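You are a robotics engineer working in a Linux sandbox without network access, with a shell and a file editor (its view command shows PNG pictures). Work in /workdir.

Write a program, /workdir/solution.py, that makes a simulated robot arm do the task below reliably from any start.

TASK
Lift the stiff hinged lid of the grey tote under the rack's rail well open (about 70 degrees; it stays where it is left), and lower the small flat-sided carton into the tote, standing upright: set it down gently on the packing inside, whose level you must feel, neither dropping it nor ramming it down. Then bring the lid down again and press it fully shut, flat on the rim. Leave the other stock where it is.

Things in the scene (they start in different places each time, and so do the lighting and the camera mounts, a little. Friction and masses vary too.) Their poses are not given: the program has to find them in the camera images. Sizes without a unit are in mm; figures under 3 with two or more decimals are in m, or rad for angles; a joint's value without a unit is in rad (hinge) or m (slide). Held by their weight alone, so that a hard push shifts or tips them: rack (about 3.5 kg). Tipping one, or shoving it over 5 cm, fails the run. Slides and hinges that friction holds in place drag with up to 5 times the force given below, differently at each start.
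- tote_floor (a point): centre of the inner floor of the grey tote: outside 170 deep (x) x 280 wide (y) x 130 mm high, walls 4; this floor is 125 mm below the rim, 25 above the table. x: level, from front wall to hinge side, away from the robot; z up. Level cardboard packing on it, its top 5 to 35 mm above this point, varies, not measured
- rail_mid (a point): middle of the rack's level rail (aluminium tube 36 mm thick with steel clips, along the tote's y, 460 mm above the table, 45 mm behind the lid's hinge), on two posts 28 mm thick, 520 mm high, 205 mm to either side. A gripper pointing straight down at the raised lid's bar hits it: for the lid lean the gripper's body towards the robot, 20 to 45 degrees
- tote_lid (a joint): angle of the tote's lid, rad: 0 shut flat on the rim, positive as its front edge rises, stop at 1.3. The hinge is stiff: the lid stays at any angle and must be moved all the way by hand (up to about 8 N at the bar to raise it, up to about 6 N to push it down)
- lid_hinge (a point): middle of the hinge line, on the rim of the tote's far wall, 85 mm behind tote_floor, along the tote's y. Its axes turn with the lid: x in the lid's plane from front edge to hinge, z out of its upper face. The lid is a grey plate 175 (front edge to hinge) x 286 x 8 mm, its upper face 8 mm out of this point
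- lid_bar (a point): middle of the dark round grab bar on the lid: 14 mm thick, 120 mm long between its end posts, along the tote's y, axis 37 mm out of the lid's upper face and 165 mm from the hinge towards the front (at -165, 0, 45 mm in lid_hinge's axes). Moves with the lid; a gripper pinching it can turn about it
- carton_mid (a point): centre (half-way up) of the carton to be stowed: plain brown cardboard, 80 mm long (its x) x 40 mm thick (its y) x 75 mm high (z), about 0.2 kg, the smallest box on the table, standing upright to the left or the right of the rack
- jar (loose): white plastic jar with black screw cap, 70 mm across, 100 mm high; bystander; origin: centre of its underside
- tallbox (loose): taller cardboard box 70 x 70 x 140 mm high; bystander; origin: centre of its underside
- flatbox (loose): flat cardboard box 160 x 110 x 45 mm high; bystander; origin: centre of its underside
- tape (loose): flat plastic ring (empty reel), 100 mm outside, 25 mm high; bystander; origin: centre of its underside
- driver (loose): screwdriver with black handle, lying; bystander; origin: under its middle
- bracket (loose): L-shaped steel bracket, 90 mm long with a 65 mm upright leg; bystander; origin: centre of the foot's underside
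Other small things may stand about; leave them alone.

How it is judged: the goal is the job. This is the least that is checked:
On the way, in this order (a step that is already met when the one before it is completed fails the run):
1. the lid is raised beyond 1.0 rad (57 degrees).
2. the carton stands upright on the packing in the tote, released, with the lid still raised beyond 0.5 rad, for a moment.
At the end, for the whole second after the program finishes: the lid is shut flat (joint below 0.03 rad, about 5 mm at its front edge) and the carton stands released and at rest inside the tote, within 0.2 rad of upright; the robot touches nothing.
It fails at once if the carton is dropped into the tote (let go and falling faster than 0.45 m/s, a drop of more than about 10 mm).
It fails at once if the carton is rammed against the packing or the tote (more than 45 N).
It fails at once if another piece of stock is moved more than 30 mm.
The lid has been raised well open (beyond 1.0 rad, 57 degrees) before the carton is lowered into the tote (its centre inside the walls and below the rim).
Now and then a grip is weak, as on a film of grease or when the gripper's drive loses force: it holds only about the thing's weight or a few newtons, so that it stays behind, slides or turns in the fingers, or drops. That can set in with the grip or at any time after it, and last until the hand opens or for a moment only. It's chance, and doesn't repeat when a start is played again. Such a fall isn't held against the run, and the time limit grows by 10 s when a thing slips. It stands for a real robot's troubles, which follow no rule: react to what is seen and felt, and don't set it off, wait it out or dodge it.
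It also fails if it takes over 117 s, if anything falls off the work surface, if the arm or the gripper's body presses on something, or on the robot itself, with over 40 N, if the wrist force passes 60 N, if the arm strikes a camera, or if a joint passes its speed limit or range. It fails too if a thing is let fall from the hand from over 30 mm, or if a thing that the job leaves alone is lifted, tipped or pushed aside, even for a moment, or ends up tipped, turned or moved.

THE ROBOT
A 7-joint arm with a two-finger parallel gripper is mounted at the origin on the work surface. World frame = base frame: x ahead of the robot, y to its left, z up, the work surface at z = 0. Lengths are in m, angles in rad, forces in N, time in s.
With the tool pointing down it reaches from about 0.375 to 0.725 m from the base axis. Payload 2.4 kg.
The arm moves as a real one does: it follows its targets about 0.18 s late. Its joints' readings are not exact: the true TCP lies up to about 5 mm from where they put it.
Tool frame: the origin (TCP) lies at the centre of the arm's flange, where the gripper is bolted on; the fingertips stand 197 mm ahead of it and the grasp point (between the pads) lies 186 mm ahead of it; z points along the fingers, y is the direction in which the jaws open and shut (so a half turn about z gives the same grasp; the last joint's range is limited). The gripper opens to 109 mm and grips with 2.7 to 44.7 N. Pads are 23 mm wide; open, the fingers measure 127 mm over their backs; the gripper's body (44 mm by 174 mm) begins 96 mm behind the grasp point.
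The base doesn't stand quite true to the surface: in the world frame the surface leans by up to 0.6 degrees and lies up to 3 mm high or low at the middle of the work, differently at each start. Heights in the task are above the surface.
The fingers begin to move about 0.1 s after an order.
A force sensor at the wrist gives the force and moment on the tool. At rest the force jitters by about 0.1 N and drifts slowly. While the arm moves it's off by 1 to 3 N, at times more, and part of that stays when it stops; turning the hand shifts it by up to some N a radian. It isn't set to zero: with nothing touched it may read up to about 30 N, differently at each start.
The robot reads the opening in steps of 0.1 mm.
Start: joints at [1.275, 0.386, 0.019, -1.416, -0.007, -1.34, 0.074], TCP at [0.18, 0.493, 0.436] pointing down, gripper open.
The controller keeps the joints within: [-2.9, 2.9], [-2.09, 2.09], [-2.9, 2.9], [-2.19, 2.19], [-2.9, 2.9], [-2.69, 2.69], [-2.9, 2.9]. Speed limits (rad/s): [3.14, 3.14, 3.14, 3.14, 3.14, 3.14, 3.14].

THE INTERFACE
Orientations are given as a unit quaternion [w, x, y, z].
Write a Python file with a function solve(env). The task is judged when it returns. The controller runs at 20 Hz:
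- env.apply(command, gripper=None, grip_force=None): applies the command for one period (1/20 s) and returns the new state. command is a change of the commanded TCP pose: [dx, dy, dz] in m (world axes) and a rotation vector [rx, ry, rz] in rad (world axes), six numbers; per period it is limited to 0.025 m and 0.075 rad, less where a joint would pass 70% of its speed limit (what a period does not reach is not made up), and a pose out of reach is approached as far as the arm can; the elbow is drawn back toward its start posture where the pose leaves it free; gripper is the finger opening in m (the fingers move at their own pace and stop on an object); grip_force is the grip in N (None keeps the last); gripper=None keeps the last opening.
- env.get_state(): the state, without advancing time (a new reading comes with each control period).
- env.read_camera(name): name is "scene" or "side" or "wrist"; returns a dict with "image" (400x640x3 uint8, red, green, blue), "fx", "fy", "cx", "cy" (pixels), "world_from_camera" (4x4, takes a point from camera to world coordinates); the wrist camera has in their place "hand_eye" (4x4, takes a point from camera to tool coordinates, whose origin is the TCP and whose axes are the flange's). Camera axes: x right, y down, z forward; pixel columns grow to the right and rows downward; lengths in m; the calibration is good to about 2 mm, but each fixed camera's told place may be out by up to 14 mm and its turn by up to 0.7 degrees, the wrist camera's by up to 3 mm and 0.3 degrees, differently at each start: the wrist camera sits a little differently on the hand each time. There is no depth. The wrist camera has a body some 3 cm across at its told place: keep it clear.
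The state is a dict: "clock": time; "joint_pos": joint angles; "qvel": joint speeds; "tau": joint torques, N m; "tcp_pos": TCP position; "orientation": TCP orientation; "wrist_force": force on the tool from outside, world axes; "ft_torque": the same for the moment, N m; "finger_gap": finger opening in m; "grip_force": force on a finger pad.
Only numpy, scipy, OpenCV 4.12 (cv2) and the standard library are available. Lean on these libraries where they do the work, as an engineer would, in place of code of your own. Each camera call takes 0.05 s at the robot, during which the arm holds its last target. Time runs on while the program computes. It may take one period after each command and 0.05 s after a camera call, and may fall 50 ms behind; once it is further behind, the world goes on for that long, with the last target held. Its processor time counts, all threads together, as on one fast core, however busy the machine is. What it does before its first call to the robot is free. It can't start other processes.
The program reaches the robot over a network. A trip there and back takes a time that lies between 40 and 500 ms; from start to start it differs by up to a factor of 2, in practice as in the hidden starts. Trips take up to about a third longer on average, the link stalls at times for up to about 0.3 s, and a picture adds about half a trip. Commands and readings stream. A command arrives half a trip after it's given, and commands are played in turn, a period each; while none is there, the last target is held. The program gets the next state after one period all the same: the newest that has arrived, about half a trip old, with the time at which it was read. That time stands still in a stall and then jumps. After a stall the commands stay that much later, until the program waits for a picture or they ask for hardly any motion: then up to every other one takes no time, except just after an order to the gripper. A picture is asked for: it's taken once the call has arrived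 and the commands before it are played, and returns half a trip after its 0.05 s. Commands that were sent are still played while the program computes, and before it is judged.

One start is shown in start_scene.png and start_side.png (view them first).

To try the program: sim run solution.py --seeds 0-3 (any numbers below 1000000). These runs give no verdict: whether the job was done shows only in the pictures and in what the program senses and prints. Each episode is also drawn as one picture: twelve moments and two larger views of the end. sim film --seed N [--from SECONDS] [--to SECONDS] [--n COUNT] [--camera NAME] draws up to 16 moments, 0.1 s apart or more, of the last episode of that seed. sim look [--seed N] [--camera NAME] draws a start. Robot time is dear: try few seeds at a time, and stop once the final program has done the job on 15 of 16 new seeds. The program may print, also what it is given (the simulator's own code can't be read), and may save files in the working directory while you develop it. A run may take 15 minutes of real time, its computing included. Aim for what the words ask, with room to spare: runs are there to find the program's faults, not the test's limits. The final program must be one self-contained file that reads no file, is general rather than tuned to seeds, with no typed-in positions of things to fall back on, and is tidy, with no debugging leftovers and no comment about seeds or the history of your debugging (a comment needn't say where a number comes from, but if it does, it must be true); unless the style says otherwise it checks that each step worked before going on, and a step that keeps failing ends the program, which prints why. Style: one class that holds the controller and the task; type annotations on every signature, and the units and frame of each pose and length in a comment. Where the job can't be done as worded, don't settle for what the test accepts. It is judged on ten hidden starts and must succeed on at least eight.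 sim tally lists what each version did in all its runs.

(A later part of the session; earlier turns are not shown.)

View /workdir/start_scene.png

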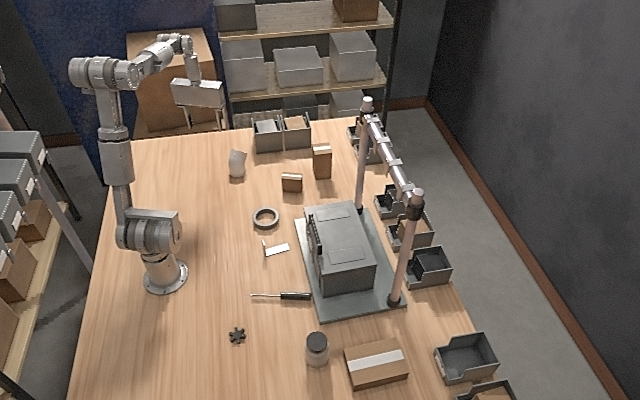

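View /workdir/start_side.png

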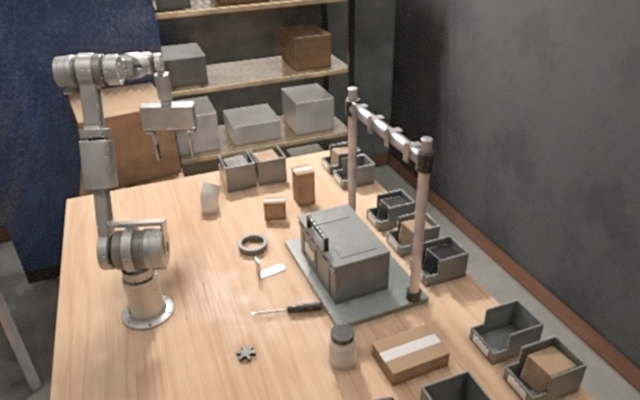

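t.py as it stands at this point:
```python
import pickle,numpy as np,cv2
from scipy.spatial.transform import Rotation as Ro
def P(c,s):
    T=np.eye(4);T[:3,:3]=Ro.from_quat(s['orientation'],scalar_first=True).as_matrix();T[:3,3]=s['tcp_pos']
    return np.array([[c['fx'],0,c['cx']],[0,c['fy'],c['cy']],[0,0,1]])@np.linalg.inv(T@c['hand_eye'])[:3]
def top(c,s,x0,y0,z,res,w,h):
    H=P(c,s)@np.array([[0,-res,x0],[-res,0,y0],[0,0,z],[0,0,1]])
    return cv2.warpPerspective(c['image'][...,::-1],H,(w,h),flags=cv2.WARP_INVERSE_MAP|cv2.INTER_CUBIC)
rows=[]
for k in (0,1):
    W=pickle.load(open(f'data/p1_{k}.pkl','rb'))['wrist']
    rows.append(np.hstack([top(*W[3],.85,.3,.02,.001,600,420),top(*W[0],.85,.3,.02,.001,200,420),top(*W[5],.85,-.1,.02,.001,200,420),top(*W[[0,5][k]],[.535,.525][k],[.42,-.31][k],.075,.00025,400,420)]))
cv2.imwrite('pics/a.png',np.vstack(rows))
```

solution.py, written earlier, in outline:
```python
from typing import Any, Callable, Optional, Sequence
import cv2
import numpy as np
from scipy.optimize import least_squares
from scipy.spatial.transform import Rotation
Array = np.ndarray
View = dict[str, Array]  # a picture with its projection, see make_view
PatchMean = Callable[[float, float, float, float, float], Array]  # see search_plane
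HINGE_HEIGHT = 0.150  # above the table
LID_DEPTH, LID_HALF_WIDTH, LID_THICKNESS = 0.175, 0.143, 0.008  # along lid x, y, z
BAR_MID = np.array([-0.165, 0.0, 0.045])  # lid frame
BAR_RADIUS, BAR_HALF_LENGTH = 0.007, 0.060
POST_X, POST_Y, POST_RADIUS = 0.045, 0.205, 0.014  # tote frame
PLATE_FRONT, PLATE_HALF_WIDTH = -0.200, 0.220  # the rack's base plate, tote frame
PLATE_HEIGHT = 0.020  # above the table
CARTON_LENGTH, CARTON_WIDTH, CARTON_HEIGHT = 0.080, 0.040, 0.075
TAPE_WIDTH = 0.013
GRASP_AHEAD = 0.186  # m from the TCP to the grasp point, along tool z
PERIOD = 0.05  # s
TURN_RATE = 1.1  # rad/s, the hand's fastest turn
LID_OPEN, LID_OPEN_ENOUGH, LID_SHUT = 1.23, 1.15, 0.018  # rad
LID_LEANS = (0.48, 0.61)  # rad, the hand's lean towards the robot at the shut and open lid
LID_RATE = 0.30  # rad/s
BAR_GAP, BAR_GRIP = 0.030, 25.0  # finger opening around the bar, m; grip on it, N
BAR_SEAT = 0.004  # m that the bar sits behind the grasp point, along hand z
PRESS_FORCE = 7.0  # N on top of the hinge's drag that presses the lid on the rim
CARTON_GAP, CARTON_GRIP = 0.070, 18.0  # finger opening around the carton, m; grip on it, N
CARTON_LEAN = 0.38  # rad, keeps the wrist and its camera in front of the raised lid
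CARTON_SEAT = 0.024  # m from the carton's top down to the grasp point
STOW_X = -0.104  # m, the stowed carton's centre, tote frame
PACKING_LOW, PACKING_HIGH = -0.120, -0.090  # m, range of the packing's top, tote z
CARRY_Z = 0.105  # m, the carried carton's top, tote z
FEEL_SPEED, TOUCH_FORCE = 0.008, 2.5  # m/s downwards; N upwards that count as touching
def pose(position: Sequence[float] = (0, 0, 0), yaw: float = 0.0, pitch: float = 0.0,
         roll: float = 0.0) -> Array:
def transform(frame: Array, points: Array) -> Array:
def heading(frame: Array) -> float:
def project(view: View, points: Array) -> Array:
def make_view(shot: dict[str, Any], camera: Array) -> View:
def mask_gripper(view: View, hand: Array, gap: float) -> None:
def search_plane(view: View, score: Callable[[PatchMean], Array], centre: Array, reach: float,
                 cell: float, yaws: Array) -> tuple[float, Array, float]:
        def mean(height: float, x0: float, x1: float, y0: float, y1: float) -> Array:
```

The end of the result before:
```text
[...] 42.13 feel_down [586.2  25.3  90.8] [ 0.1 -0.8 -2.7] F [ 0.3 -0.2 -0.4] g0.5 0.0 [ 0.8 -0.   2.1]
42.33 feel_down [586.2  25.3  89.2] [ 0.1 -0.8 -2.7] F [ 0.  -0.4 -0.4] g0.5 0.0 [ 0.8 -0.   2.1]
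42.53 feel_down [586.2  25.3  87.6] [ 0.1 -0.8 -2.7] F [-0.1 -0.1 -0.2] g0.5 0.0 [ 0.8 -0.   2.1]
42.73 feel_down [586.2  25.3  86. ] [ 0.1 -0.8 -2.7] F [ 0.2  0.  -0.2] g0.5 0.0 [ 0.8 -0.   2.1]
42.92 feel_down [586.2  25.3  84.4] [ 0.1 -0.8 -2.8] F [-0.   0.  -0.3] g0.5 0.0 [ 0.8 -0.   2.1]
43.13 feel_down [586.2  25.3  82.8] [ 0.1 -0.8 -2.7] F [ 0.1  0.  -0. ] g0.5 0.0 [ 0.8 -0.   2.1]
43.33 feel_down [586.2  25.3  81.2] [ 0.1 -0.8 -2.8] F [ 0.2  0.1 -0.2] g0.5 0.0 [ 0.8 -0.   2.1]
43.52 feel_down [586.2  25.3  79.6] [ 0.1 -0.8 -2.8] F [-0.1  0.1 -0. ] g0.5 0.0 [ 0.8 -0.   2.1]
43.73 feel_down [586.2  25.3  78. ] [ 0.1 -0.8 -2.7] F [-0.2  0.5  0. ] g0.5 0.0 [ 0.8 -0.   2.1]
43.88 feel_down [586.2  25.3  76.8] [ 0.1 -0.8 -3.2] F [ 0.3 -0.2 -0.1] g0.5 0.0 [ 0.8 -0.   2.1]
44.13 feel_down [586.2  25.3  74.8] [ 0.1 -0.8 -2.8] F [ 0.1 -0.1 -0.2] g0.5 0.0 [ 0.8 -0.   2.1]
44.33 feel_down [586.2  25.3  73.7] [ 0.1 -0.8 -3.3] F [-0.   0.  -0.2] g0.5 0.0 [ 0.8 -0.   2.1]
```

View /workdir/pics/part_0_0.png

```bash
cd /workdir; cat > lib.py <<'E'
import pickle,time
from solution import *
np.set_printoptions(precision=4,suppress=True,linewidth=170);cv2.setNumThreads(1)
def load(k):
    L=pickle.load(open(f'data/r_{k}.pkl','rb'));V=[]
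    for n,shot,cam,hand,s,tote in L['views']:
        v=make_view(shot,cam);mask_gripper(v,hand,s['finger_gap']);v.update(hand=hand,tote=tote,name=n,img=shot['image'][...,::-1].copy(),state=s);V.append(v)
    return L,V
def draw(v,E,k=1):
    im=cv2.resize(v['img'],None,fx=k,fy=k,interpolation=cv2.INTER_CUBIC)
    for a,b in (project(v,E)+.5)*k-.5: cv2.line(im,tuple(((a*.75+b*.25)*16).astype(int)),tuple(((b*.75+a*.25)*16).astype(int)),(0,255,0),1,cv2.LINE_AA,4)
    return im
E
cat > t.py <<'E'
from lib import *
L,V=load(0);c=pose((.4899,.3631,.0777),-.309)
def fing(v):
    g=v['state']['finger_gap']/2
    return transform(v['hand'],np.vstack([line_edges((-.0115,y,.011),(.0115,y,.011),4) for y in (-g,g)]+[line_edges((.0115,y,-.03),(.0115,y,.011),4) for y in (-g,g)]))
cv2.imwrite('pics/a.png',np.vstack([np.hstack([draw(V[i],np.vstack([tape_edges(c),fing(V[i])]),2)[280:,280:760] for i in (4,5,6)]),np.hstack([draw(V[i],lid_edges(V[i]['tote']@pose(pitch=a),V[i]['eye']))[:,80:560] for i,a in ((2,0),(3,1.2476),(11,0))])]))
E
python3 t.py
```

View /workdir/pics/a.png

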